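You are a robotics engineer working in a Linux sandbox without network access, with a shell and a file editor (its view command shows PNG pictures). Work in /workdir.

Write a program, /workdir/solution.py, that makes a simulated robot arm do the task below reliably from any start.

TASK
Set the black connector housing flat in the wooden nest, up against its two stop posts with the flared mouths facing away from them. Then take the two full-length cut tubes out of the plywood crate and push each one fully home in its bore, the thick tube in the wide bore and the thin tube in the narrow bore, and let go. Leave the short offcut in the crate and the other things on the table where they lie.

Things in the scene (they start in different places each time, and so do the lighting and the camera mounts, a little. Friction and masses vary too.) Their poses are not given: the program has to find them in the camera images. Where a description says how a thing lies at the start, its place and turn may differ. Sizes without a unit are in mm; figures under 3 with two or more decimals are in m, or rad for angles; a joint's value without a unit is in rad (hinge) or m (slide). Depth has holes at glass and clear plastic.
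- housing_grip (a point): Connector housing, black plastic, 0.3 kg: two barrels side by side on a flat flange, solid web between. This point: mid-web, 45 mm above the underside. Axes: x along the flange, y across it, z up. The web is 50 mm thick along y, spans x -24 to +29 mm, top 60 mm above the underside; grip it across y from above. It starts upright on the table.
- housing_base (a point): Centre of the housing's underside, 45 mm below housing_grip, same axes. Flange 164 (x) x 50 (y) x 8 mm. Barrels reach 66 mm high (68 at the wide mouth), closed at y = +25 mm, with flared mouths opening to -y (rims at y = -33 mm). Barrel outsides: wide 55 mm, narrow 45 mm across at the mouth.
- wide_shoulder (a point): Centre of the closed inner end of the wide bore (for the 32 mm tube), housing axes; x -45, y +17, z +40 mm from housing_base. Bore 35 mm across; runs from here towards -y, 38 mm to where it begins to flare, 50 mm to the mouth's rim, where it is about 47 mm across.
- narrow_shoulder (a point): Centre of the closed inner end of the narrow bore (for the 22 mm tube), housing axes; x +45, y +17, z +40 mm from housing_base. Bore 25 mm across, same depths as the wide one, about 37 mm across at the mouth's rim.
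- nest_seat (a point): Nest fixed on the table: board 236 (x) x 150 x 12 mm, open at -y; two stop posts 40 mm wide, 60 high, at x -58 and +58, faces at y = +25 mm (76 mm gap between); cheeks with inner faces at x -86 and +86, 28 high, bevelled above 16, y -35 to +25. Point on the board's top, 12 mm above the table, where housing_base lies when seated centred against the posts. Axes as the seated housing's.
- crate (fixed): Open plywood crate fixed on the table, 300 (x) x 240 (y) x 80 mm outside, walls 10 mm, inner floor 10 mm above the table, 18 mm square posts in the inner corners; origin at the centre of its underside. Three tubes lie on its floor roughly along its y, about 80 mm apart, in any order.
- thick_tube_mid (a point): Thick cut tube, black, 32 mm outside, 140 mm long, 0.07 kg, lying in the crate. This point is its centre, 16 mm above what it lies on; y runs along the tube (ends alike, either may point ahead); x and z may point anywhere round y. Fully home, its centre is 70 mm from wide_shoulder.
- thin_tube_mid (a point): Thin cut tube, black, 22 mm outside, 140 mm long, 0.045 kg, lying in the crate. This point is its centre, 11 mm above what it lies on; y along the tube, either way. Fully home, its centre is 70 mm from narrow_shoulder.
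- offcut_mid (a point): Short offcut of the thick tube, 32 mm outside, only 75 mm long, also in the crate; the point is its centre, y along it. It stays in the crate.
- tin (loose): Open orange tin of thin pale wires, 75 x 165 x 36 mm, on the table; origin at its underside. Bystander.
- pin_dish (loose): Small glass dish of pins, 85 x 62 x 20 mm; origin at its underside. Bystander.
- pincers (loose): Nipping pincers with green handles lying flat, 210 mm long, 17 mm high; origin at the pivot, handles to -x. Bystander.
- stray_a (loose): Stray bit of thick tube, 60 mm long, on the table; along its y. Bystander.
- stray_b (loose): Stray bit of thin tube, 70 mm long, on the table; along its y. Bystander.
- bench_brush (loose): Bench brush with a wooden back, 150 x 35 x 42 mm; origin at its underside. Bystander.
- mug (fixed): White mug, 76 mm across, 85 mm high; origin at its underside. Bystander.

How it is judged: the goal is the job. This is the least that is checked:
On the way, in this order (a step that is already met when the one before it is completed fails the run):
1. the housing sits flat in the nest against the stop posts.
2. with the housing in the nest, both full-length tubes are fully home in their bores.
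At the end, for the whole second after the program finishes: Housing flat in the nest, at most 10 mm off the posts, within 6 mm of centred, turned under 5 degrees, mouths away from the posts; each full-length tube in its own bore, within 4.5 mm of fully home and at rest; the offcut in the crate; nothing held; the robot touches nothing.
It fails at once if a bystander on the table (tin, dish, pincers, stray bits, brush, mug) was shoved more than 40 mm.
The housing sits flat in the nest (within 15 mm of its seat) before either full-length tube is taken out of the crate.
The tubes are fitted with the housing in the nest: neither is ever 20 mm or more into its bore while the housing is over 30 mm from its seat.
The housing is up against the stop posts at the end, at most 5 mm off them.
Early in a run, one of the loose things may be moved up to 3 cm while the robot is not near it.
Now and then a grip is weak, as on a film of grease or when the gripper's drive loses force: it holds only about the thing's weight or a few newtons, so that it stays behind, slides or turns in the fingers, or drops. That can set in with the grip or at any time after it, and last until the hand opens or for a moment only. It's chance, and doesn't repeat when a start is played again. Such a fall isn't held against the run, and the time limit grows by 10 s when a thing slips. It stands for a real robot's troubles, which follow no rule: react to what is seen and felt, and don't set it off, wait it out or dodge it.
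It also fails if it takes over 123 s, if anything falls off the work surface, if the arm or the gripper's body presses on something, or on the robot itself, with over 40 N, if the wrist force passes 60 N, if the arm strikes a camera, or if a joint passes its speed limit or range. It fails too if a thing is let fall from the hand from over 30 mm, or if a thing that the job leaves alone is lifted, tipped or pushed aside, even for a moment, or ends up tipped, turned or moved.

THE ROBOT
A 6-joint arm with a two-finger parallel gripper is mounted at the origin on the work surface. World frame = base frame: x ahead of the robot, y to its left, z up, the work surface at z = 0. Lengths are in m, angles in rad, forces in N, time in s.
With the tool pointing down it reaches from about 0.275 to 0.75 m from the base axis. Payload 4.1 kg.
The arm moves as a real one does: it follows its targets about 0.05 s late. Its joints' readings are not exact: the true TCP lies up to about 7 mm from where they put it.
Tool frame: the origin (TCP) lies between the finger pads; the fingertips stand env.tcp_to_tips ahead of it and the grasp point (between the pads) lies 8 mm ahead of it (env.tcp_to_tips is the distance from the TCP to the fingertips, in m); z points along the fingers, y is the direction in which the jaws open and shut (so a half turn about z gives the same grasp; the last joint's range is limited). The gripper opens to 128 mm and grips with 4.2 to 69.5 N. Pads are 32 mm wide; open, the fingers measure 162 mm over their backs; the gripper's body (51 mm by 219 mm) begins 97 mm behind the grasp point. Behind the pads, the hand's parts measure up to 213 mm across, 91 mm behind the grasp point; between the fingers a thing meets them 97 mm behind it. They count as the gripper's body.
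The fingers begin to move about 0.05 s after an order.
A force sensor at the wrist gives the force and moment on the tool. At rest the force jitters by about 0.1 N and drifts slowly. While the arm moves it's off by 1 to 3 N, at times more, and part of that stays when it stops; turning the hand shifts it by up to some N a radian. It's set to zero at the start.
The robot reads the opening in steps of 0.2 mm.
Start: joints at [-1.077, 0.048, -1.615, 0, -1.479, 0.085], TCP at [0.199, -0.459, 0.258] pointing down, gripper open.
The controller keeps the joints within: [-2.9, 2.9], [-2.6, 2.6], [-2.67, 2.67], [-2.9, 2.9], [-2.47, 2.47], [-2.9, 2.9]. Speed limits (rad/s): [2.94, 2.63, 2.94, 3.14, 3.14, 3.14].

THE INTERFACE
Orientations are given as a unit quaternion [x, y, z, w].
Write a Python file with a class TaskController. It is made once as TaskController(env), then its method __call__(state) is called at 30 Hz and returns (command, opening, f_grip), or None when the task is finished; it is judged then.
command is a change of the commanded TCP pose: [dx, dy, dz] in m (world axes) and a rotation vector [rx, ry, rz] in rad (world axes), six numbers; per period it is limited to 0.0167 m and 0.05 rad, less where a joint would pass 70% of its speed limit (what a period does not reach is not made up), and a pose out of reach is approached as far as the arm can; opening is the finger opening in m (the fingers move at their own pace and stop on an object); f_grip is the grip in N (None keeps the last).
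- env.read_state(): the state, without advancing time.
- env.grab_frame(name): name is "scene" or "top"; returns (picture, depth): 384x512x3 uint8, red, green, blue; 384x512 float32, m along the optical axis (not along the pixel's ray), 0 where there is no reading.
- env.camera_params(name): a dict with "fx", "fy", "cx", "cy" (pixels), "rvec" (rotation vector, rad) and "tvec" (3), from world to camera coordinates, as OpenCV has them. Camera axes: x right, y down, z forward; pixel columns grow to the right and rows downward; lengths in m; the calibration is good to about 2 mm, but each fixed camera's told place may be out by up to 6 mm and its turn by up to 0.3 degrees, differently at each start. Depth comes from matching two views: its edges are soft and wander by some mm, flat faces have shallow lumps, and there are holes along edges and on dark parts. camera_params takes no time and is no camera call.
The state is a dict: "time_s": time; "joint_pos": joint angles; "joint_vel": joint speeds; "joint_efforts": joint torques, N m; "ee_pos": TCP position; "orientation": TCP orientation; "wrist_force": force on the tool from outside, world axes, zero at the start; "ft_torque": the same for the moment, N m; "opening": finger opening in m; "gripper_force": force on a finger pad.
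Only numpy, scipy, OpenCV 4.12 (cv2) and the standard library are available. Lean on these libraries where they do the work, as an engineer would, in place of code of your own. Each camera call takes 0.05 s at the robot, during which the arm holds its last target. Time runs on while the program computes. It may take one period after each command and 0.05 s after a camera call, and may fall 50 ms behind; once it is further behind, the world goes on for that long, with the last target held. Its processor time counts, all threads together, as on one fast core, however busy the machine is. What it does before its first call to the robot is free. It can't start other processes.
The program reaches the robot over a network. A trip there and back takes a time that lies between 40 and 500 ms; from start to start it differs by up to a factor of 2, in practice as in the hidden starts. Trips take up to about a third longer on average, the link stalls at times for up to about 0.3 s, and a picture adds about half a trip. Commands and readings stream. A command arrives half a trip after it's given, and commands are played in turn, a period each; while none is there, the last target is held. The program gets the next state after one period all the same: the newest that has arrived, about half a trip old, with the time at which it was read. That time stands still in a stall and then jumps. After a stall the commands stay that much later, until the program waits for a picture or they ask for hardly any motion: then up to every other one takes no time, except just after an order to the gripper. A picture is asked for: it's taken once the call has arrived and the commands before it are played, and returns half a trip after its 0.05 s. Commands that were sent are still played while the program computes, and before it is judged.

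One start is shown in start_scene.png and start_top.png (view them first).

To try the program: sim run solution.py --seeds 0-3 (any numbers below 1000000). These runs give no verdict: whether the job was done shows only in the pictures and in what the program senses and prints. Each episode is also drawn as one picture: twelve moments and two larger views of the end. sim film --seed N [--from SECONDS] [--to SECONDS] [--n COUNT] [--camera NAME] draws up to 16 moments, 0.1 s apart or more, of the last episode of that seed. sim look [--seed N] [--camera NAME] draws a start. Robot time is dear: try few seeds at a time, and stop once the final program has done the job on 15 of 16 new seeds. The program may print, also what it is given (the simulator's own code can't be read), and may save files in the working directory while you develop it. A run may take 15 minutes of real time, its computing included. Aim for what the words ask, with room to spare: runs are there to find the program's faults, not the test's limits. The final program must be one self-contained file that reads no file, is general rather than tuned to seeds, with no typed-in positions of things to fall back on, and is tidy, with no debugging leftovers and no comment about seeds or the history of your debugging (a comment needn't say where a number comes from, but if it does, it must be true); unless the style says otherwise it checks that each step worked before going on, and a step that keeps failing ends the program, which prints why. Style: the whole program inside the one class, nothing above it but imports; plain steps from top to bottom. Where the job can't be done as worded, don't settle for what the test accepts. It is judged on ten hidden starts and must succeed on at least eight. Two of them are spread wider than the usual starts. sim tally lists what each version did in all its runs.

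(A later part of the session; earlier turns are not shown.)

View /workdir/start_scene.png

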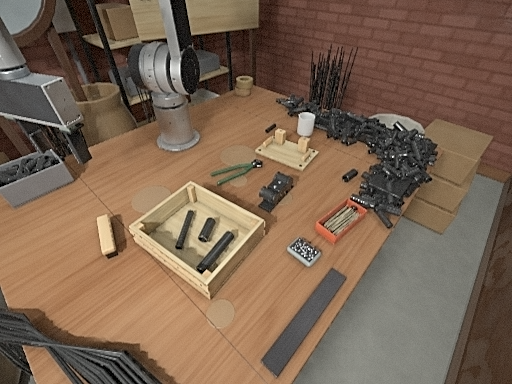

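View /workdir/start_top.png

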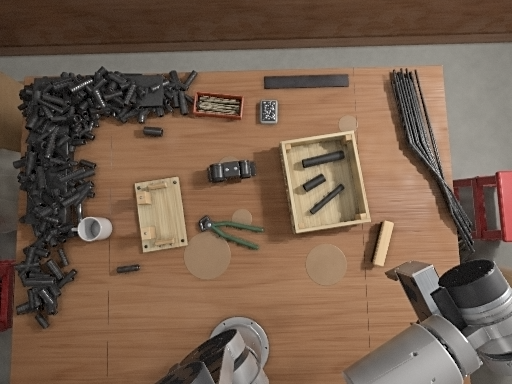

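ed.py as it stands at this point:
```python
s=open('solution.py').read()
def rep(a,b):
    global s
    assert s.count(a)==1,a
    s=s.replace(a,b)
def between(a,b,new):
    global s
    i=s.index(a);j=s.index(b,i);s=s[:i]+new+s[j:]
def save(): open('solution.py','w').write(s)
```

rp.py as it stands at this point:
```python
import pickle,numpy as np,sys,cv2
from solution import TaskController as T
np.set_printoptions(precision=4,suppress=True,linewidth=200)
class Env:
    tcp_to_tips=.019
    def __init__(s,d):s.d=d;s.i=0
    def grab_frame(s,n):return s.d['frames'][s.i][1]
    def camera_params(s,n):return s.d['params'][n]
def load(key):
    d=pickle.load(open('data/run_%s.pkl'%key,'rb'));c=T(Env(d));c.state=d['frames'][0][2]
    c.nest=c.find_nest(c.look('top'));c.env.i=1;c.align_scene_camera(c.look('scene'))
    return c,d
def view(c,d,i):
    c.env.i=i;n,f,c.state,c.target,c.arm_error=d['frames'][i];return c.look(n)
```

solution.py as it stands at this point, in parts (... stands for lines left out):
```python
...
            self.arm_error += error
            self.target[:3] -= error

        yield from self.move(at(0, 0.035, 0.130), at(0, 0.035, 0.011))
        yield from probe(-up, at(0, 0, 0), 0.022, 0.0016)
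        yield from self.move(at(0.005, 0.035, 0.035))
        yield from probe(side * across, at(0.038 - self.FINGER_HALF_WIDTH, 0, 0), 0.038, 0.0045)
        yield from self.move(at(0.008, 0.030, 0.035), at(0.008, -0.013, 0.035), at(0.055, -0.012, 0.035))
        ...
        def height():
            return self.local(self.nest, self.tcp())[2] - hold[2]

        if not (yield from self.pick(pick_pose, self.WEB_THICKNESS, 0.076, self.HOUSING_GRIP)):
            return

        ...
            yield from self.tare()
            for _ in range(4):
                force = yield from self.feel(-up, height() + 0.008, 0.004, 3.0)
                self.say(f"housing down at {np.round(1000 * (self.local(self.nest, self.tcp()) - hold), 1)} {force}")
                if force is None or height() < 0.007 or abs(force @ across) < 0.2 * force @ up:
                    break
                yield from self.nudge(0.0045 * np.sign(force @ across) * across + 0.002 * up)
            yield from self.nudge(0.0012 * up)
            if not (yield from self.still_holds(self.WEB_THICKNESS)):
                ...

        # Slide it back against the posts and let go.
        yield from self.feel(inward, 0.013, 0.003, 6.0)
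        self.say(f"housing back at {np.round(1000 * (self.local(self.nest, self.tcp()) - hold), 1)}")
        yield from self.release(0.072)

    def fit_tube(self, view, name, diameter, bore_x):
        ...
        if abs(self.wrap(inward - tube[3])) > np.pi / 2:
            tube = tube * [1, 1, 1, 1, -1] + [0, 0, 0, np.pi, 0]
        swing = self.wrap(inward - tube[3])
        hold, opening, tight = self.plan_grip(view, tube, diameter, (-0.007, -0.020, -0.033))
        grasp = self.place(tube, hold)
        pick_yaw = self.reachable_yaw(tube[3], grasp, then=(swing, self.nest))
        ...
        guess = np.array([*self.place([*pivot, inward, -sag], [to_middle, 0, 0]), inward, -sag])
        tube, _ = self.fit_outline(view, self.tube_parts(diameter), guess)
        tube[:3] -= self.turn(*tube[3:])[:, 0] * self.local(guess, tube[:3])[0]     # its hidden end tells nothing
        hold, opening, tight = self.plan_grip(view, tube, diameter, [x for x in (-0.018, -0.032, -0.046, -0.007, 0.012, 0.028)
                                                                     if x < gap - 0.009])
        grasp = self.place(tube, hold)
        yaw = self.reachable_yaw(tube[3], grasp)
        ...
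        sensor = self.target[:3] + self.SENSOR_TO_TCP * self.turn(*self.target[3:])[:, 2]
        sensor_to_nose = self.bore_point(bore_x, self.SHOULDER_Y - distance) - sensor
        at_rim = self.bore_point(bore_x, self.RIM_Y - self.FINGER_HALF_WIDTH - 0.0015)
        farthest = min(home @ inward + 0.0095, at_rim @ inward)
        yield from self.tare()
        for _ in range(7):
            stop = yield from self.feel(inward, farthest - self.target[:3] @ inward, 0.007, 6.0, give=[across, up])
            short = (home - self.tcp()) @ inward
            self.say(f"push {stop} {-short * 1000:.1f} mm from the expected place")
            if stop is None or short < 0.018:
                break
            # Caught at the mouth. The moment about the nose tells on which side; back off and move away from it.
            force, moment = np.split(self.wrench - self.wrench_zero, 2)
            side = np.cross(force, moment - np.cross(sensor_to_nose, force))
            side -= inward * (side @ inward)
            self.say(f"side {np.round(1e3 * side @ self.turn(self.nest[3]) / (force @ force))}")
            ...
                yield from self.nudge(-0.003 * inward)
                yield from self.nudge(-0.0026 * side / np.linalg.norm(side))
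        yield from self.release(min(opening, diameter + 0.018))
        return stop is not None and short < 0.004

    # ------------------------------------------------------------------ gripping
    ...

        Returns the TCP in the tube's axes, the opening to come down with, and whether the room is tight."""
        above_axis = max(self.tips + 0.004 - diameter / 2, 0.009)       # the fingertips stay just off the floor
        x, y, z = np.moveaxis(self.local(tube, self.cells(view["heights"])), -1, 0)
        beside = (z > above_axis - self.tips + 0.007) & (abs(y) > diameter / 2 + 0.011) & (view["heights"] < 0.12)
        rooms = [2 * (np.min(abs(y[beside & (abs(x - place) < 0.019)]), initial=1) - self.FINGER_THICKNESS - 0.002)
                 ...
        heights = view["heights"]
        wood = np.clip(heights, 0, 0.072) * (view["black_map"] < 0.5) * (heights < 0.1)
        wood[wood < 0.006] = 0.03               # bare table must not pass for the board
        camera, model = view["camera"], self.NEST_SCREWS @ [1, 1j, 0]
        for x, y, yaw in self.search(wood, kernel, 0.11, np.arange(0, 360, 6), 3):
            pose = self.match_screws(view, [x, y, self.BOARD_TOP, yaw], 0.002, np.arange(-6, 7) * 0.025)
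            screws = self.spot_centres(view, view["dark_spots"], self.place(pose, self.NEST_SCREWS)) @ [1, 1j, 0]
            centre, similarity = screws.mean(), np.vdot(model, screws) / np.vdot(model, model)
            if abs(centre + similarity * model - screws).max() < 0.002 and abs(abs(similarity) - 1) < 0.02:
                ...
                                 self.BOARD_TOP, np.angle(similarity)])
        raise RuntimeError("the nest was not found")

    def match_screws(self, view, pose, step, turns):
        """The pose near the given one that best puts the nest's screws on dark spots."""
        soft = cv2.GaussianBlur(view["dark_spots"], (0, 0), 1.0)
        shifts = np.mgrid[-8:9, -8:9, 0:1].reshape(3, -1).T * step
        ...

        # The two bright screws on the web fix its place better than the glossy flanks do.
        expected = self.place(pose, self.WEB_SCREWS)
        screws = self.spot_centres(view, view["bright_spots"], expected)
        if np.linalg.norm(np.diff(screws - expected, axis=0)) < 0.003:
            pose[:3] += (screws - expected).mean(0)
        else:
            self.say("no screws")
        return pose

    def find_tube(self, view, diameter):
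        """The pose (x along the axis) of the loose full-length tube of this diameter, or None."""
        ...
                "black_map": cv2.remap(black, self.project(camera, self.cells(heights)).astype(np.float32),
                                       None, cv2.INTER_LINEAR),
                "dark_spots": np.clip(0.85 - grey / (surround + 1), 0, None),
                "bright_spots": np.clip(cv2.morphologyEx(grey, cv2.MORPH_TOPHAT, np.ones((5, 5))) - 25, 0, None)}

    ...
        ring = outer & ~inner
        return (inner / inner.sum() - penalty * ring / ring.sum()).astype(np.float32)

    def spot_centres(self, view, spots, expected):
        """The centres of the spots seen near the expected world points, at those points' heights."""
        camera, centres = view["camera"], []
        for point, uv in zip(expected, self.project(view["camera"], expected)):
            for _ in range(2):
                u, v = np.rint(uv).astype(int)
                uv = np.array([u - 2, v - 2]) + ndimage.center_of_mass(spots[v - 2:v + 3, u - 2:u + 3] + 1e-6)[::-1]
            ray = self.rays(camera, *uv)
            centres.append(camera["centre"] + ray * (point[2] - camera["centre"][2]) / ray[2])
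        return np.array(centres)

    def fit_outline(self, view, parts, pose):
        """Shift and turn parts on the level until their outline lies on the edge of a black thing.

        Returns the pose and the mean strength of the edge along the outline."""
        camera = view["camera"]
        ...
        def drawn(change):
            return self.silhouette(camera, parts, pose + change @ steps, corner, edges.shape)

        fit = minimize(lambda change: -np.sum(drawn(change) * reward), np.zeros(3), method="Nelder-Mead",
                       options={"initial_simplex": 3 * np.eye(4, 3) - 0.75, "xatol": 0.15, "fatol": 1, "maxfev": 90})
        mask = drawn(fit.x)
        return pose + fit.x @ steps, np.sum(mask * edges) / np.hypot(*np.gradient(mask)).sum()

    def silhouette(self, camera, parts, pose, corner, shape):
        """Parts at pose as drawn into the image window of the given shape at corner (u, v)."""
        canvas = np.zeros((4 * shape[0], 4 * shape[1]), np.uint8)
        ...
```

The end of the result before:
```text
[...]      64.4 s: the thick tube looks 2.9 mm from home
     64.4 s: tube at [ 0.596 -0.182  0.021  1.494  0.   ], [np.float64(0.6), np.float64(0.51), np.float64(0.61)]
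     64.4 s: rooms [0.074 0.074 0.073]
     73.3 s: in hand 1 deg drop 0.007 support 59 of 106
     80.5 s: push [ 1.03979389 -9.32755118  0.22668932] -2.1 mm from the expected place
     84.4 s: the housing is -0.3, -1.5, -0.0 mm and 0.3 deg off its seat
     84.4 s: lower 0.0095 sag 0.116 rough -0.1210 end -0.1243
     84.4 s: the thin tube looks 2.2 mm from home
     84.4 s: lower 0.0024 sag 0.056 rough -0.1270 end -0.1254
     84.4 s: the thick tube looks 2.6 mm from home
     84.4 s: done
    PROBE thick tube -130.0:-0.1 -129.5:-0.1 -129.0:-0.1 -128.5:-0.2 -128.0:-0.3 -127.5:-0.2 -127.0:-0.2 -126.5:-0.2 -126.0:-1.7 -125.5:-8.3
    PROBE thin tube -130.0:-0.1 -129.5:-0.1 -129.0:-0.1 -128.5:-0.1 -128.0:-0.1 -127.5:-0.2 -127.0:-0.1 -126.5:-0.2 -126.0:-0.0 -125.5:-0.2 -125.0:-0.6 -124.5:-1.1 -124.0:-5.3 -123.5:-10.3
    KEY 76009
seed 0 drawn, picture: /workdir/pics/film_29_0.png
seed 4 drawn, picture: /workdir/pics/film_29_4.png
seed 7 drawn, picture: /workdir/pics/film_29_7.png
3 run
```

```bash
cd /workdir; python3 - <<'E'
from ed import *
import ed,re
for key in ('housing down at','housing back at','f"push {stop}','f"side {','f"rooms ','f"raised ','f"tube at ','f"lower ','f"in hand '):
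    ed.s,n=re.subn(r'\n *self\.say\((f")?'+re.escape(key)+r'.*','',ed.s);assert n==1,key
rep('''        else:
            self.say("no screws")
''','')
rep('''        yield from self.move(at(0, 0.035, 0.130), at(0, 0.035, 0.011))''','''        yield from self.move(at(0, -0.010, 0.120), at(0, -0.010, 0.011))''')
rep("self.move(at(0.005, 0.035, 0.035))","self.move(at(0.004, 0.035, 0.035))")
rep("(-0.007, -0.020, -0.033)","(-0.009, -0.021, -0.033)")
rep("home @ inward + 0.0095","home @ inward + 0.012")
rep('''        hold, opening, tight = self.plan_grip(view, tube, diameter, [x for x in (-0.018, -0.032, -0.046, -0.007, 0.012, 0.028)
                                                                     if x < gap - 0.009])''','''        places = [x for x in (-0.018, -0.032, -0.046, -0.007, 0.012, 0.028) if x < max(gap, 0) - 0.009]
        hold, opening, tight = self.plan_grip(view, tube, diameter, places)''')
between("        x, y, z = np.moveaxis(self.local(tube, self.cells(view","    def pick",'''        holds = [np.array([x, 0, above_axis]) for x in places]
        rooms = [self.finger_room(view, [*self.place(tube, hold), *tube[3:]], diameter / 2 + 0.011) for hold in holds]
        best = np.argmax(np.minimum(rooms, diameter + 0.018))
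        return holds[best], np.clip(rooms[best], diameter + 0.010, diameter + 0.026), rooms[best] < diameter + 0.012

    def finger_room(self, view, pose, own_half_width):
        """The widest opening at which the fingers at pose clear everything beyond the gripped thing itself."""
        x, y, z = np.moveaxis(self.local(pose, self.cells(view["heights"])), -1, 0)
        in_the_way = ((abs(x) < self.FINGER_HALF_WIDTH + 0.003) & (abs(y) > own_half_width)
                      & (z > 0.007 - self.tips) & (view["heights"] < 0.12))
        return 2 * (np.min(abs(y[in_the_way]), initial=1) - self.FINGER_THICKNESS - 0.002)

''')
rep('''        if not (yield from self.pick(pick_pose, self.WEB_THICKNESS, 0.076, self.HOUSING_GRIP)):''','''        room = self.finger_room(view, pick_pose, 0.046)
        opening = np.clip(room, 0.062, 0.076)
        if not (yield from self.pick(pick_pose, self.WEB_THICKNESS, opening, self.HOUSING_GRIP, room < 0.062)):''')
rep("        yield from self.release(0.072)","        yield from self.release(0.070)")
between("        camera, model = view","    def match_screws",'''        for x, y, yaw in self.search(wood, kernel, 0.11, np.arange(0, 360, 6), 4):
            pose = self.match_screws(view, [x, y, self.BOARD_TOP, yaw], 0.002, np.arange(-6, 7) * 0.025)
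            screws, weights = self.spot_centres(view, view["dark_spots"], self.place(pose, self.NEST_SCREWS))
            clear = weights > max(0.6 * np.median(weights), 0.8)        # a post may hide one of them
            if clear.sum() < 3:
                continue
            model, screws = self.NEST_SCREWS[clear] @ [1, 1j, 0], screws[clear] @ [1, 1j, 0]
            similarity, centre = np.polyfit(model, screws, 1)
            scale, camera = abs(similarity), view["camera"]
            if abs(centre + similarity * model - screws).max() < 0.002 and abs(scale - 1) < 0.02:
                # The screws' spacing is a better measure of the camera's height than its depth readings.
                camera["scale"] /= scale
                camera["centre"][2] /= scale
                below = camera["centre"][:2]
                return np.array([*(below + ([centre.real, centre.imag] - below) / scale),
                                 self.BOARD_TOP, np.angle(similarity)])
        raise RuntimeError("the nest was not found")

''')
rep('''        screws = self.spot_centres(view, view["bright_spots"], expected)
        if np.linalg''','''        screws, weights = self.spot_centres(view, view["bright_spots"], expected)
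        if weights.min() > 30 and np.linalg''')
between("    def spot_centres","    def fit_outline",'''    def spot_centres(self, view, spots, expected):
        """The centres of the spots seen near the expected world points, at those points' heights, and their weights."""
        camera, centres, weights = view["camera"], [], []
        for point, uv in zip(expected, self.project(camera, expected)):
            for _ in range(2):
                u, v = np.clip(np.rint(uv).astype(int), 2, np.array(spots.shape[::-1]) - 3)
                patch = spots[v - 2:v + 3, u - 2:u + 3] + 1e-6
                uv = np.array([u - 2, v - 2]) + ndimage.center_of_mass(patch)[::-1]
            ray = self.rays(camera, *uv)
            centres.append(camera["centre"] + ray * (point[2] - camera["centre"][2]) / ray[2])
            weights.append(patch.sum())
        return np.array(centres), np.array(weights)

''')
between("        fit = minimize(","    def silhouette",'''        change = np.zeros(3)
        for _ in range(2):                      # a fresh start frees the simplex if it has collapsed early
            options = {"initial_simplex": change + 3 * np.eye(4, 3) - 0.75, "xatol": 0.15, "fatol": 1, "maxfev": 70}
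            change = minimize(lambda c: -np.sum(drawn(c) * reward), change, method="Nelder-Mead", options=options).x
        mask = drawn(change)
        return pose + change @ steps, np.sum(mask * edges) / np.hypot(*np.gradient(mask)).sum()

''')
rep('''            force, moment = np.split''','''            self.say(f"the tube caught {short * 1000:.0f} mm from home")
            force, moment = np.split''')
rep('''            # Caught at the mouth. The moment about the nose tells on which side; back off and move away from it.
            self.say(f"the tube caught {short * 1000:.0f} mm from home")
''','''            self.say(f"the tube caught {short * 1000:.0f} mm from home")

            # There is a ledge where the flare ends. The moment about the nose tells on which side it is met.
''')
rep('''        return stop is not None and short < 0.004''','''        self.say(f"the push {'ran out' if stop is None else 'stopped'} {-short * 1000:+.1f} mm from where home should be")
        return stop is not None and short < 0.004''')
rep('''                yield from self.nudge(0.0045 *''','''                self.say("the housing met a cheek")
                yield from self.nudge(0.0045 *''')
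save()
E
cat > t9.py <<'E'
from rp import *
import glob,time
for f in sorted(glob.glob('data/run_*')):
  c,d=load(f[9:14]);c.env.i=0;v=c.look('top');print(f,c.spot_centres(v,v['dark_spots'],c.place(c.nest,c.NEST_SCREWS))[1].round(1),c.nest-d['nest'])
  for i,fr in enumerate(d['frames'][:5]):
    if fr[0]=='top':
        v=view(c,d,i);t=time.time();h=c.housing=c.find_housing(v)
        print('  ',c.spot_centres(v,v['bright_spots'],c.place(h,c.WEB_SCREWS))[1].round(),round(c.finger_room(v,[*c.place(h,[.0025,0,.053]),h[3],0],.046),3),[c.find_tube(v,dm) for dm in(.032,.022)],round(time.time()-t,2))
E
python3 t9.py
```

```bash
cd /workdir; sed -n 1,480p solution.py | head -c 29000
```

```text
data/run_54951.pkl [4.7 5.3 3.8 4.2] [0. 0. 0. 0.]
   [672. 512.] 1.962 [array([ 0.4368, -0.3488,  0.026 ,  1.3519,  0.    ]), array([ 0.5184, -0.3573,  0.021 ,  1.3711,  0.    ])] 0.5
   [533. 681.] 1.962 [array([ 0.4366, -0.3495,  0.026 ,  1.3525,  0.    ]), array([ 0.5184, -0.3574,  0.021 ,  1.3719,  0.    ])] 0.47
   [558. 661.] 0.772 [array([ 0.4363, -0.3496,  0.026 ,  1.3538,  0.    ]), array([ 0.5186, -0.3574,  0.021 ,  1.3677,  0.    ])] 0.49
   [616. 542.] 0.437 [array([ 0.4367, -0.3496,  0.026 ,  1.3523,  0.    ]), array([ 0.5186, -0.3574,  0.021 ,  1.371 ,  0.    ])] 0.5
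data/run_76009.pkl [4.4 5.  4.1 5.1] [0. 0. 0. 0.]
   [429. 338.] 1.962 [array([ 0.4389, -0.1661,  0.026 ,  1.3714,  0.    ]), array([ 0.595 , -0.1773,  0.021 ,  1.4603,  0.    ])] 0.49
   [361. 435.] 0.848 [array([ 0.4391, -0.1657,  0.026 ,  1.3786,  0.    ]), array([ 0.5951, -0.1773,  0.021 ,  1.4622,  0.    ])] 0.46
   [393. 465.] 0.464 [array([ 0.439 , -0.1658,  0.026 ,  1.3762,  0.    ]), array([ 0.595 , -0.1773,  0.021 ,  1.4577,  0.    ])] 0.48
data/run_78280.pkl [4.3 4.6 3.6 4.7] [ 0.  0.  0. -0.]
   [469. 526.] 1.341 [array([ 0.5905, -0.3124,  0.026 ,  1.5529,  0.    ]), array([ 0.5146, -0.3049,  0.021 ,  1.4497,  0.    ])] 0.44
   [484. 436.] 0.992 [array([ 0.5906, -0.3125,  0.026 ,  1.5498,  0.    ]), array([ 0.5147, -0.3054,  0.021 ,  1.4497,  0.    ])] 0.46
   [455. 507.] 0.457 [array([ 0.5907, -0.3121,  0.026 ,  1.5505,  0.    ]), array([ 0.5145, -0.3048,  0.021 ,  1.4501,  0.    ])] 0.42
data/run_86589.pkl [4.5 5.2 3.4 4.5] [0. 0. 0. 0.]
   [650. 570.] 1.962 [array([ 0.4295, -0.2908,  0.026 ,  1.4674,  0.    ]), array([ 0.3517, -0.2792,  0.021 ,  1.326 ,  0.    ])] 0.5
   [602. 610.] 1.962 [array([ 0.4296, -0.2908,  0.026 ,  1.469 ,  0.    ]), array([ 0.3517, -0.2786,  0.021 ,  1.3243,  0.    ])] 0.44
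   [467. 574.] 0.193 [array([ 0.4297, -0.2907,  0.026 ,  1.469 ,  0.    ]), array([ 0.3515, -0.2799,  0.021 ,  1.326 ,  0.    ])] 0.45
data/run_87275.pkl [3.9 4.8 4.2 5.7] [0. 0. 0. 0.]
   [438. 462.] 0.162 [array([ 0.5652, -0.1294,  0.026 ,  1.4132,  0.    ]), array([ 0.4828, -0.1379,  0.021 ,  1.4504,  0.    ])] 0.41
   [444. 361.] 0.177 [array([ 0.566 , -0.1298,  0.026 ,  1.4108,  0.    ]), array([ 0.4831, -0.1374,  0.021 ,  1.4532,  0.    ])] 0.41
   [471. 243.] 0.459 [array([ 0.5661, -0.1298,  0.026 ,  1.4055,  0.    ]), array([ 0.4833, -0.1378,  0.021 ,  1.4487,  0.    ])] 0.42
data/run_94206.pkl [3.8 4.6 3.8 5.6] [0. 0. 0. 0.]
   [381. 433.] 0.373 [array([ 0.4964, -0.3268,  0.026 ,  1.4457,  0.    ]), array([ 0.5714, -0.3502,  0.021 ,  1.1927,  0.    ])] 0.42
   [438. 343.] 0.384 [array([ 0.4963, -0.3268,  0.026 ,  1.4474,  0.    ]), array([ 0.5716, -0.3505,  0.021 ,  1.1976,  0.    ])] 0.47
   [399. 460.] 0.387 [array([ 0.4966, -0.3266,  0.026 ,  1.4404,  0.    ]), array([ 0.5716, -0.3503,  0.021 ,  1.1947,  0.    ])] 0.47
data/run_98096.pkl [6.3 5.2 3.9 5.8] [0. 0. 0. 0.]
   [497. 565.] 1.962 [array([ 0.3505, -0.2588,  0.026 ,  1.6829,  0.    ]), array([ 0.5113, -0.2223,  0.021 ,  1.7053,  0.    ])] 0.44
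   [468. 429.] 0.984 [array([ 0.3504, -0.2584,  0.026 ,  1.6851,  0.    ]), array([ 0.5113, -0.2222,  0.021 ,  1.7078,  0.    ])] 0.44
   [519. 554.] 0.255 [array([ 0.3505, -0.2584,  0.026 ,  1.6843,  0.    ]), array([ 0.5122, -0.2235,  0.021 ,  1.7008,  0.    ])] 0.45
```

```text
import cv2
import numpy as np
from scipy import ndimage
from scipy.optimize import minimize
from scipy.spatial.transform import Rotation


class TaskController:
    """Seats the housing in the nest, then pushes the thick and the thin tube home in it.

    Everything is measured in the frame of the top camera, levelled on the table. Touching the nest
    ties the arm's readings to that frame. A pose is (x, y, z, yaw) or (x, y, z, yaw, pitch).
    The steps are generators that yield one command per period.
    """

    RATE = 30
    ATTEMPTS = 4

    # The hand.
    FINGER_HALF_WIDTH = 0.016
    FINGER_THICKNESS = 0.017
    SENSOR_TO_TCP = 0.216                       # from the point that the wrist's moments are taken about
    HOUSING_GRIP = 18.0
    TUBE_GRIP = 25.0
    WRIST_RANGE = 2.75
    LOOKOUT = np.array([0.285, 0.03, 0.28])     # here the arm is out of the top camera's way
    TRAVEL_HEIGHT = 0.135

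    # The parts.
    BOARD_TOP = 0.012
    CRATE_FLOOR = 0.010
    NEST_SCREWS = np.array([[x, y, 0.001] for x in (-0.100, 0.100) for y in (-0.062, 0.062)])
    WEB_SCREWS = np.array([[-0.0118, 0, 0.061], [0.0168, 0, 0.061]])
    WEB_THICKNESS = 0.050
    BORE_HEIGHT, SHOULDER_Y, FLARE_Y, RIM_Y = 0.040, 0.017, -0.021, -0.033
    TUBE_LENGTH = 0.140
    TUBES = (("thick tube", 0.032, -0.045), ("thin tube", 0.022, 0.045))    # name, diameter, x of its bore

    # Maps of the table.
    CELL = 0.004
    MAP_ORIGIN = np.array([0.10, -0.62])
    MAP_SHAPE = (190, 310)

    def __init__(self, env):
        self.env = env
        self.tips = env.tcp_to_tips
        self.cameras = {}
        self.arm_error = np.zeros(3)            # the arm's readings less the true place of the TCP
        self.wrench = np.zeros(6)               # force and moment at the wrist, smoothed
        self.wrench_zero = np.zeros(6)
        self.opening, self.grip = 0.0, self.HOUSING_GRIP
        self.felt_home = {}                     # by tube: whether its last push ended on the shoulder
        self.state = self.target = self.home = self.nest = self.housing = None
        self.steps = self.job()

    def __call__(self, state):
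        self.state = state
        self.wrench = 0.6 * self.wrench + 0.4 * np.r_[state["wrist_force"], state["ft_torque"]]
        try:
            return next(self.steps, None)
        except RuntimeError as reason:
            self.say(f"giving up: {reason}")
            return None

    def say(self, text):
        print(f"{self.state['time_s']:5.1f} s: {text}")

    # ------------------------------------------------------------------ the job

    def job(self):
        self.home = np.array([*self.tcp(), self.hand_yaw(), 0.0])
        self.target = self.home.copy()
        self.nest = self.find_nest(self.look("top"))
        self.align_scene_camera(self.look("scene"))
        yield from self.touch_nest()
        view = yield from self.survey()
        view = yield from self.seat_housing(view)
        thick, thin = self.TUBES
        for tube in (thick, thin, thick):       # the thick one again, in case fitting the thin one disturbed it
            view = yield from self.fit_tube(view, *tube)
        self.say("done")

    def touch_nest(self):
        """Feel the board and two faces of the nearer post with the shut fingers, to learn the arm's error."""
        yaw = self.reachable_yaw(self.nest[3], self.nest)
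        across, inward, up = self.turn(self.nest[3]).T
        side = np.copysign(1, -across @ self.nest[:3])

        def at(x, y, tips_z):
            return [*self.place(self.nest, [side * x, y, tips_z + self.tips]), yaw, 0]

        def probe(direction, expected, reach, lead):
            yield from self.tare()
            if (yield from self.feel(direction, reach, lead, 3.0)) is None:
                raise RuntimeError("the nest is not where the camera saw it")
            error = direction * ((self.tcp() - expected[:3]) @ direction)
            self.arm_error += error
            self.target[:3] -= error

        yield from self.move(at(0, -0.010, 0.120), at(0, -0.010, 0.011))
        yield from probe(-up, at(0, 0, 0), 0.022, 0.0016)
        yield from self.move(at(0.004, 0.035, 0.035))
        yield from probe(side * across, at(0.038 - self.FINGER_HALF_WIDTH, 0, 0), 0.038, 0.0045)
        yield from self.move(at(0.008, 0.030, 0.035), at(0.008, -0.013, 0.035), at(0.055, -0.012, 0.035))
        yield from probe(inward, at(0, 0.025 - self.FINGER_THICKNESS, 0), 0.040, 0.0045)
        yield from self.move(at(0.055, -0.004, 0.040), settle=False)
        self.say(f"touched the nest; the arm reads {np.round(self.arm_error * 1000, 1)} mm off the camera")

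    def survey(self, lookout=None):
        """Lift the empty hand, take it out of the way and look at the table."""
        if lookout is None:
            lookout = [*self.LOOKOUT, self.reachable_yaw(0.0, self.LOOKOUT), 0]
        above = [*self.target[:2], max(self.target[2], self.TRAVEL_HEIGHT), self.target[3], 0]
        yield from self.move(above, lookout)
        return self.look("top")

    def seat_housing(self, view):
        """Put the housing on its seat unless the view shows it there; returns the view that does."""
        for attempt in range(self.ATTEMPTS + 1):
            self.housing = self.find_housing(view)
            x, y, z = self.local(self.nest, self.housing[:3])
            turned = np.degrees(self.wrap(self.housing[3] - self.nest[3]))
            self.say(f"the housing is {x * 1000:.1f}, {y * 1000:.1f}, {z * 1000:.1f} mm and {turned:.1f} deg off its seat")
            between_cheeks = abs(x) < 0.008 and abs(y) < 0.025 and abs(z) < 0.004 and abs(turned) < 10
            if between_cheeks and abs(x) < 0.0055 and abs(y) < 0.005 and abs(turned) < 3.5:
                return view
            if attempt == self.ATTEMPTS:
                raise RuntimeError("the housing would not go into the nest")
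            yield from self.move_housing(view, between_cheeks)
            view = yield from self.survey()

    def move_housing(self, view, between_cheeks):
        housing = self.housing
        hold = np.array([0.0025, 0, 0.053])     # the TCP in the housing's axes, midway between the mouths
        grasp = self.place(housing, hold)
        swing = self.wrap(self.nest[3] - housing[3])
        pick_yaw = self.reachable_yaw(housing[3], grasp, then=(swing, self.nest))
        pick_pose = [*grasp, pick_yaw, housing[4] * np.cos(pick_yaw - housing[3])]
        across, inward, up = self.turn(self.nest[3]).T

        def at(y, z):
            return [*self.place(self.nest, hold + [0, y, z]), pick_yaw + swing, 0]

        def height():
            return self.local(self.nest, self.tcp())[2] - hold[2]

        room = self.finger_room(view, pick_pose, 0.046)
        opening = np.clip(room, 0.062, 0.076)
        if not (yield from self.pick(pick_pose, self.WEB_THICKNESS, opening, self.HOUSING_GRIP, room < 0.062)):
            return

        if between_cheeks:
            yield from self.move(at(-0.006, 0.0015), speed=0.05)
            yield from self.tare()
        else:
            # Carry it no higher than need be, turn it in front of the nest and come in over the cheeks.
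            front = [*self.place(self.nest, [0, -0.045, 0]), housing[3] + swing]
            lift = max(self.height_on_the_way(view, housing[:4], front) + 0.014 - self.BOARD_TOP, 0.042)
            yield from self.move([*grasp[:2], self.BOARD_TOP + lift + hold[2], pick_yaw, 0])
            if not (yield from self.still_holds(self.WEB_THICKNESS)):
                return
            yield from self.move(at(-0.045, lift), at(-0.006, 0.040), at(-0.006, 0.029), speed=0.25)
            if not (yield from self.still_holds(self.WEB_THICKNESS)):
                return

            # Down onto the board; a sideways force on the way is a cheek's bevel, which tells where to go.
            yield from self.tare()
            for _ in range(4):
                force = yield from self.feel(-up, height() + 0.008, 0.004, 3.0)
                if force is None or height() < 0.007 or abs(force @ across) < 0.2 * force @ up:
                    break
                self.say("the housing met a cheek")
                yield from self.nudge(0.0045 * np.sign(force @ across) * across + 0.002 * up)
            yield from self.nudge(0.0012 * up)
            if not (yield from self.still_holds(self.WEB_THICKNESS)):
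                return

        # Slide it back against the posts and let go.
        yield from self.feel(inward, 0.013, 0.003, 6.0)
        yield from self.release(0.070)

    def fit_tube(self, view, name, diameter, bore_x):
        for attempt in range(self.ATTEMPTS + 1):
            in_bore = self.tube_in_bore(view, diameter, bore_x)
            if in_bore:
                gap, sag = in_bore
                self.say(f"the {name} looks {gap * 1000:.1f} mm from home")
                if gap < (0.0055 if self.felt_home.get(name) else 0.002):
                    return view
            if attempt == self.ATTEMPTS:
                raise RuntimeError(f"the {name} would not go home")
            if in_bore:
                self.felt_home[name] = yield from self.push_tube_again(view, diameter, bore_x, gap, sag)
            else:
                self.felt_home[name] = yield from self.fetch_tube(view, diameter, bore_x)
            view = yield from self.survey()
            view = yield from self.seat_housing(view)

    def bore_point(self, bore_x, y):
        """The point on a bore's axis at y in the nest's axes."""
        return self.place(self.nest, [self.local(self.nest, self.housing[:3])[0] + bore_x, y, self.BORE_HEIGHT + 0.0005])

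    def fetch_tube(self, view, diameter, bore_x):
        """Pick up a loose tube and push it into its bore; True if it was felt to go home."""
        tube = self.find_tube(view, diameter)
        if tube is None:                        # a dropped tube may have rolled under the arm
            view = yield from self.survey(self.home)
            tube = self.find_tube(view, diameter)
            yield from self.move([*self.LOOKOUT, self.target[3], 0], settle=False)
        if tube is None:
            raise RuntimeError(f"the {diameter * 1000:.0f} mm tube is nowhere to be seen")
        if not 0.24 < np.hypot(*tube[:2]) < 0.78:
            raise RuntimeError(f"the {diameter * 1000:.0f} mm tube lies out of reach")

        # Grip it a little behind its middle, which keeps the fingers clear of the mouth's rim.
        inward = self.nest[3] + np.pi / 2
        if abs(self.wrap(inward - tube[3])) > np.pi / 2:
            tube = tube * [1, 1, 1, 1, -1] + [0, 0, 0, np.pi, 0]
        swing = self.wrap(inward - tube[3])
        hold, opening, tight = self.plan_grip(view, tube, diameter, (-0.009, -0.021, -0.033))
        grasp = self.place(tube, hold)
        pick_yaw = self.reachable_yaw(tube[3], grasp, then=(swing, self.nest))
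        facing = np.cos(pick_yaw - tube[3])
        pick_pose = [*grasp, pick_yaw, facing * tube[4]]
        if not (yield from self.pick(pick_pose, diameter, opening, self.TUBE_GRIP, tight)):
            return False
        yield from self.move([*grasp[:2], self.TRAVEL_HEIGHT, pick_yaw, 0])
        if not (yield from self.still_holds(diameter)):
            return False

        # Show the tube side-on to the scene camera, to see whether it has turned in the fingers.
        standoff, to_nose = 0.010, self.TUBE_LENGTH / 2 - hold[0]
        before_mouth = self.bore_point(bore_x, self.RIM_Y - standoff - to_nose)
        sight = before_mouth - self.cameras["scene"]["centre"]
        side_on = np.clip(self.wrap(2 * (np.arctan2(sight[1], sight[0]) + np.pi / 2 - inward)) / 2, -0.6, 0.6)
        yield from self.move([*before_mouth[:2], self.TRAVEL_HEIGHT, pick_yaw + swing + side_on, 0], speed=0.36)
        if not (yield from self.still_holds(diameter)):
            return False
        pitch = self.pitch_in_hand(self.look("scene"), diameter, inward + side_on, hold[2])
        if abs(pitch) > np.radians(25):
            self.say("the tube has turned in the fingers; laying it down again")
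            yield from self.lay_down(pick_pose, facing * pitch, opening)
            return False

        # Tilt the hand so that the tube is level, line it up before the mouth and push.
        start = before_mouth + self.turn(inward, -pitch)[:, 2] * hold[2]
        hand = [pick_yaw + swing, -facing * pitch]
        yield from self.move([*start[:2], 0.115, *hand], [*start, *hand])
        if not (yield from self.still_holds(diameter)):
            return False
        return (yield from self.push_home(bore_x, standoff + self.SHOULDER_Y - self.RIM_Y, diameter, opening))

    def lay_down(self, pose, pitch, opening):
        """Put a tube that hangs at pitch back where it was picked at pose; the floor turns it level."""
        tilt = np.clip(-pitch, -0.3, 0.3)
        hanging = (self.TUBE_LENGTH / 2 + 0.010) * abs(np.sin(pitch + tilt)) + 0.015
        yield from self.move([*self.target[:2], 0.190, *self.target[3:]], [*pose[:2], 0.190, pose[3], tilt],
                             [*pose[:2], pose[2] + hanging, pose[3], tilt])
        self.grip = self.TUBE_GRIP / 3
        yield from self.tare()
        yield from self.feel(np.array([0, 0, -1.0]), hanging - 0.008, 0.008, 14.0)
        yield from self.release(opening)

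    def push_tube_again(self, view, diameter, bore_x, gap, sag):
        """Take a tube that sticks out of its bore, bring it into line and push it the rest of the way."""
        inward = self.nest[3] + np.pi / 2
        pivot = self.bore_point(bore_x, self.FLARE_Y)
        to_middle = self.SHOULDER_Y - gap - self.TUBE_LENGTH / 2 - self.FLARE_Y
        guess = np.array([*self.place([*pivot, inward, -sag], [to_middle, 0, 0]), inward, -sag])
        tube, _ = self.fit_outline(view, self.tube_parts(diameter), guess)
        tube[:3] -= self.turn(*tube[3:])[:, 0] * self.local(guess, tube[:3])[0]     # its hidden end tells nothing
        places = [x for x in (-0.018, -0.032, -0.046, -0.007, 0.012, 0.028) if x < max(gap, 0) - 0.009]
        hold, opening, tight = self.plan_grip(view, tube, diameter, places)
        grasp = self.place(tube, hold)
        yaw = self.reachable_yaw(tube[3], grasp)
        if not (yield from self.pick([*grasp, yaw, -sag * np.cos(yaw - tube[3])], diameter, opening, self.TUBE_GRIP, tight)):
            return False
        in_line = self.place([*pivot, inward], hold + [to_middle - 0.002, 0, 0])
        yield from self.move([*in_line, yaw + inward - tube[3], 0], speed=0.04)
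        return (yield from self.push_home(bore_x, gap + 0.002, diameter, opening))

    def push_home(self, bore_x, distance, diameter, opening):
        """Push the held tube, distance from home, along its bore and let go; True if it stopped where home is."""
        across, inward, up = self.turn(self.nest[3]).T
        home = self.target[:3] + distance * inward
        sensor = self.target[:3] + self.SENSOR_TO_TCP * self.turn(*self.target[3:])[:, 2]
        sensor_to_nose = self.bore_point(bore_x, self.SHOULDER_Y - distance) - sensor
        at_rim = self.bore_point(bore_x, self.RIM_Y - self.FINGER_HALF_WIDTH - 0.0015)
        farthest = min(home @ inward + 0.012, at_rim @ inward)
        yield from self.tare()
        for _ in range(7):
            stop = yield from self.feel(inward, farthest - self.target[:3] @ inward, 0.007, 6.0, give=[across, up])
            short = (home - self.tcp()) @ inward
            if stop is None or short < 0.018:
                break
            self.say(f"the tube caught {short * 1000:.0f} mm from home")

            # There is a ledge where the flare ends. The moment about the nose tells on which side it is met.
            force, moment = np.split(self.wrench - self.wrench_zero, 2)
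            side = np.cross(force, moment - np.cross(sensor_to_nose, force))
            side -= inward * (side @ inward)
            if -force @ inward > 3.0:
                yield from self.nudge(-0.003 * inward)
                yield from self.nudge(-0.0026 * side / np.linalg.norm(side))
        yield from self.release(min(opening, diameter + 0.018))
        self.say(f"the push {'ran out' if stop is None else 'stopped'} {-short * 1000:+.1f} mm from where home should be")
        return stop is not None and short < 0.004

    # ------------------------------------------------------------------ gripping

    def plan_grip(self, view, tube, diameter, places):
        """The first of places along a tube where both fingers have room, or else the roomiest.

        Returns the TCP in the tube's axes, the opening to come down with, and whether the room is tight."""
        above_axis = max(self.tips + 0.004 - diameter / 2, 0.009)       # the fingertips stay just off the floor
        holds = [np.array([x, 0, above_axis]) for x in places]
        rooms = [self.finger_room(view, [*self.place(tube, hold), *tube[3:]], diameter / 2 + 0.011) for hold in holds]
        best = np.argmax(np.minimum(rooms, diameter + 0.018))
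        return holds[best], np.clip(rooms[best], diameter + 0.010, diameter + 0.026), rooms[best] < diameter + 0.012

    def finger_room(self, view, pose, own_half_width):
        """The widest opening at which the fingers at pose clear everything beyond the gripped thing itself."""
        x, y, z = np.moveaxis(self.local(pose, self.cells(view["heights"])), -1, 0)
        in_the_way = ((abs(x) < self.FINGER_HALF_WIDTH + 0.003) & (abs(y) > own_half_width)
                      & (z > 0.007 - self.tips) & (view["heights"] < 0.12))
        return 2 * (np.min(abs(y[in_the_way]), initial=1) - self.FINGER_THICKNESS - 0.002)

    def pick(self, pose, width, opening, grip, tight=False):
        """Come down on a thing, by feel if the room is tight, and grip it; False if it is not held squarely."""
        self.opening = opening
        pose = np.array(pose)
        up = self.turn(*pose[3:])[:, 2]
        near = pose + [*(0.040 * up), 0, 0]
        yield from self.move([*near[:2], max(self.TRAVEL_HEIGHT, near[2]), *pose[3:]], near, settle=tight)
        if tight:
            yield from self.tare()
            yield from self.feel(-up, 0.040, 0.0022, 8.0)
        else:
            yield from self.move(pose, speed=0.08)
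        self.opening, self.grip = 0.0, grip
        yield from self.wait_for_fingers()
        if abs(self.state["opening"] - width) < 0.003:
            return True
        self.say(f"the fingers shut to {self.state['opening'] * 1000:.0f} mm instead of {width * 1000:.0f}")
        yield from self.release(opening)
        return False

    def still_holds(self, width):
        if self.state["opening"] > width - 0.006:
            return True
        self.say("it slipped out of the fingers")
        yield from self.release(width + 0.020)
        return False

    def release(self, opening):
        self.opening = opening
        yield from self.wait_for_fingers()

    def wait_for_fingers(self):
        """Wait until the fingers have moved and come to rest."""
        readings = [self.state]
        for _ in range(2 * self.RATE):
            yield from self.hold(1)
            readings.append(self.state)
            now = self.state
            recent = [r["opening"] for r in readings if r["time_s"] > now["time_s"] - 0.12]
            moved = abs(now["opening"] - readings[0]["opening"]) > 0.002
            if moved and len(set(r["time_s"] for r in readings[-4:])) > 2 and np.ptp(recent) < 0.0005 and len(recent) > 2:
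                return

    # ------------------------------------------------------------------ moving

    def tcp(self):
        return self.state["ee_pos"] - self.arm_error

    def hand_yaw(self):
        """The hand's yaw, counted in the same turn as its joints."""
        x_axis = Rotation.from_quat(self.state["orientation"]).as_matrix()[:, 0]
        rough = self.state["joint_pos"][0] - self.state["joint_pos"][5]
        return rough + self.wrap(np.arctan2(x_axis[1], x_axis[0]) - rough)

    def reachable_yaw(self, yaw, where, then=None):
        """Of the half turns of yaw, the nearest that the last joint allows at where and, if
        then = (swing, place) is given, also after that swing at that place."""
        def strain(choice):
            stops = [(0, where)] + ([then] if then else [])
            twist = max(abs(np.arctan2(place[1], place[0]) - choice - swing) for swing, place in stops)
            return max(twist, self.WRIST_RANGE), abs(choice - self.target[3]) + (abs(choice + then[0]) if then else 0)

        return min(self.wrap(yaw) + np.pi * np.arange(-2, 3), key=strain)

    def command(self, pose):
        """The command that takes the target to pose."""
        pose = np.array(pose, float)
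        turn = Rotation.from_matrix(self.turn(*pose[3:]) @ self.turn(*self.target[3:]).T).as_rotvec()
        change, self.target = np.r_[pose[:3] - self.target[:3], turn], pose
        return change, self.opening, self.grip

    def hold(self, periods):
        for _ in range(periods):
            yield self.command(self.target)

    def move(self, *waypoints, speed=0.42, settle=True):
        """Minimum-jerk moves through waypoints, each begun just before the one before it ends."""
        poses = np.array([self.target, *waypoints], float)
        legs = np.diff(poses, axis=0)
        distance = np.linalg.norm(legs[:, :3], axis=1)
        wrist_turn = np.diff(np.arctan2(poses[:, 1], poses[:, 0]) - poses[:, 3])
        durations = np.max([1.875 * distance / speed, 1.875 * (abs(legs[:, 3]) + 2 * abs(legs[:, 4])) / 1.35,
                            1.875 * (abs(wrist_turn) + 2 * abs(legs[:, 4])) / 1.7, 0.22 + 2.6 * np.sqrt(distance)], axis=0)
        starts = np.r_[0, np.cumsum(durations[:-1] - 0.25 * np.minimum(durations[:-1], durations[1:]))]
        for period in range(1, int((starts[-1] + durations[-1]) * self.RATE) + 2):
            s = np.clip((period / self.RATE - starts) / durations, 0, 1)
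            yield self.command(poses[0] + (10 * s ** 3 - 15 * s ** 4 + 6 * s ** 5) @ legs)
        if settle:
            yield from self.settle()

    def nudge(self, shift):
        yield from self.move(self.target + [*shift, 0, 0], settle=False)

    def settle(self):
        """Wait until the readings show the arm at rest; friction may stop it a little off its target."""
        for _ in range(2 * self.RATE):
            yield from self.hold(1)
            error = np.linalg.norm(self.tcp() - self.target[:3])
            still = np.abs(self.state["joint_vel"]).max() < 0.015
            if still and error < 0.003:
                return
        if still and error > 0.005:             # the controller has cut the move short, as at the edge of its reach
            self.say(f"the arm stopped {error * 1000:.0f} mm short of its target")
            self.target[:3] = self.tcp()

    def tare(self):
        """Take the force and moment on the resting, free hand as zero."""
        yield from self.hold(4)
        self.wrench_zero = self.wrench

    def force(self):
        return self.state["wrist_force"] - self.wrench_zero[:3]

    def feel(self, direction, reach, lead, limit, give=()):
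        """Creep along direction until a force of limit resists and return that force; None if reach is used up.

        The target runs only about lead ahead of the last reading, which bounds the force however late
        the readings are. The hand gives way to forces along the axes in give."""
        for _ in range(self.RATE):              # the readings may still show the contact before
            if -self.force() @ direction < limit / 2:
                break
            yield from self.hold(1)
        end, read_at = self.target[:3] + reach * direction, self.state["time_s"]
        for _ in range(15 * self.RATE):
            force = self.force()
            ahead = (self.target[:3] - self.tcp()) @ direction
            if -force @ direction > limit:
                yield from self.nudge(-max(ahead - 0.0003, 0) * direction)      # only rest against it
                return force
            if (end - self.tcp()) @ direction < 0.001:
                break
            fresh, read_at = self.state["time_s"] > read_at, self.state["time_s"]
            advance = min(0.25 * (lead - ahead), (end - self.target[:3]) @ direction)
            step = direction * np.clip(advance, 0.00006 * fresh, lead / 8)      # a slight creep breaks stiction
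            for axis in give if fresh else ():
                push = force @ axis
                step += axis * np.clip(push - np.clip(push, -1.5, 1.5), -10, 10) * 8e-6
            yield self.command(self.target + [*step, 0, 0])
        return None

    # ------------------------------------------------------------------ finding things

    def find_nest(self, view):
        """Find the board and posts by their heights, then the exact pose by the four corner screws."""
        def kernel(x, y):
            posts = (abs(abs(x) - 0.058) < 0.018) & (abs(y - 0.040) < 0.014)
            board = (abs(x) < 0.080) & (abs(y) < 0.073) & ((y < 0.015) | (abs(x) < 0.028))
            return self.contrast(posts, posts | board, 2.0)

        heights = view["heights"]
        wood = np.clip(heights, 0, 0.072) * (view["black_map"] < 0.5) * (heights < 0.1)
        wood[wood < 0.006] = 0.03               # bare table must not pass for the board
        for x, y, yaw in self.search(wood, kernel, 0.11, np.arange(0, 360, 6), 4):
```

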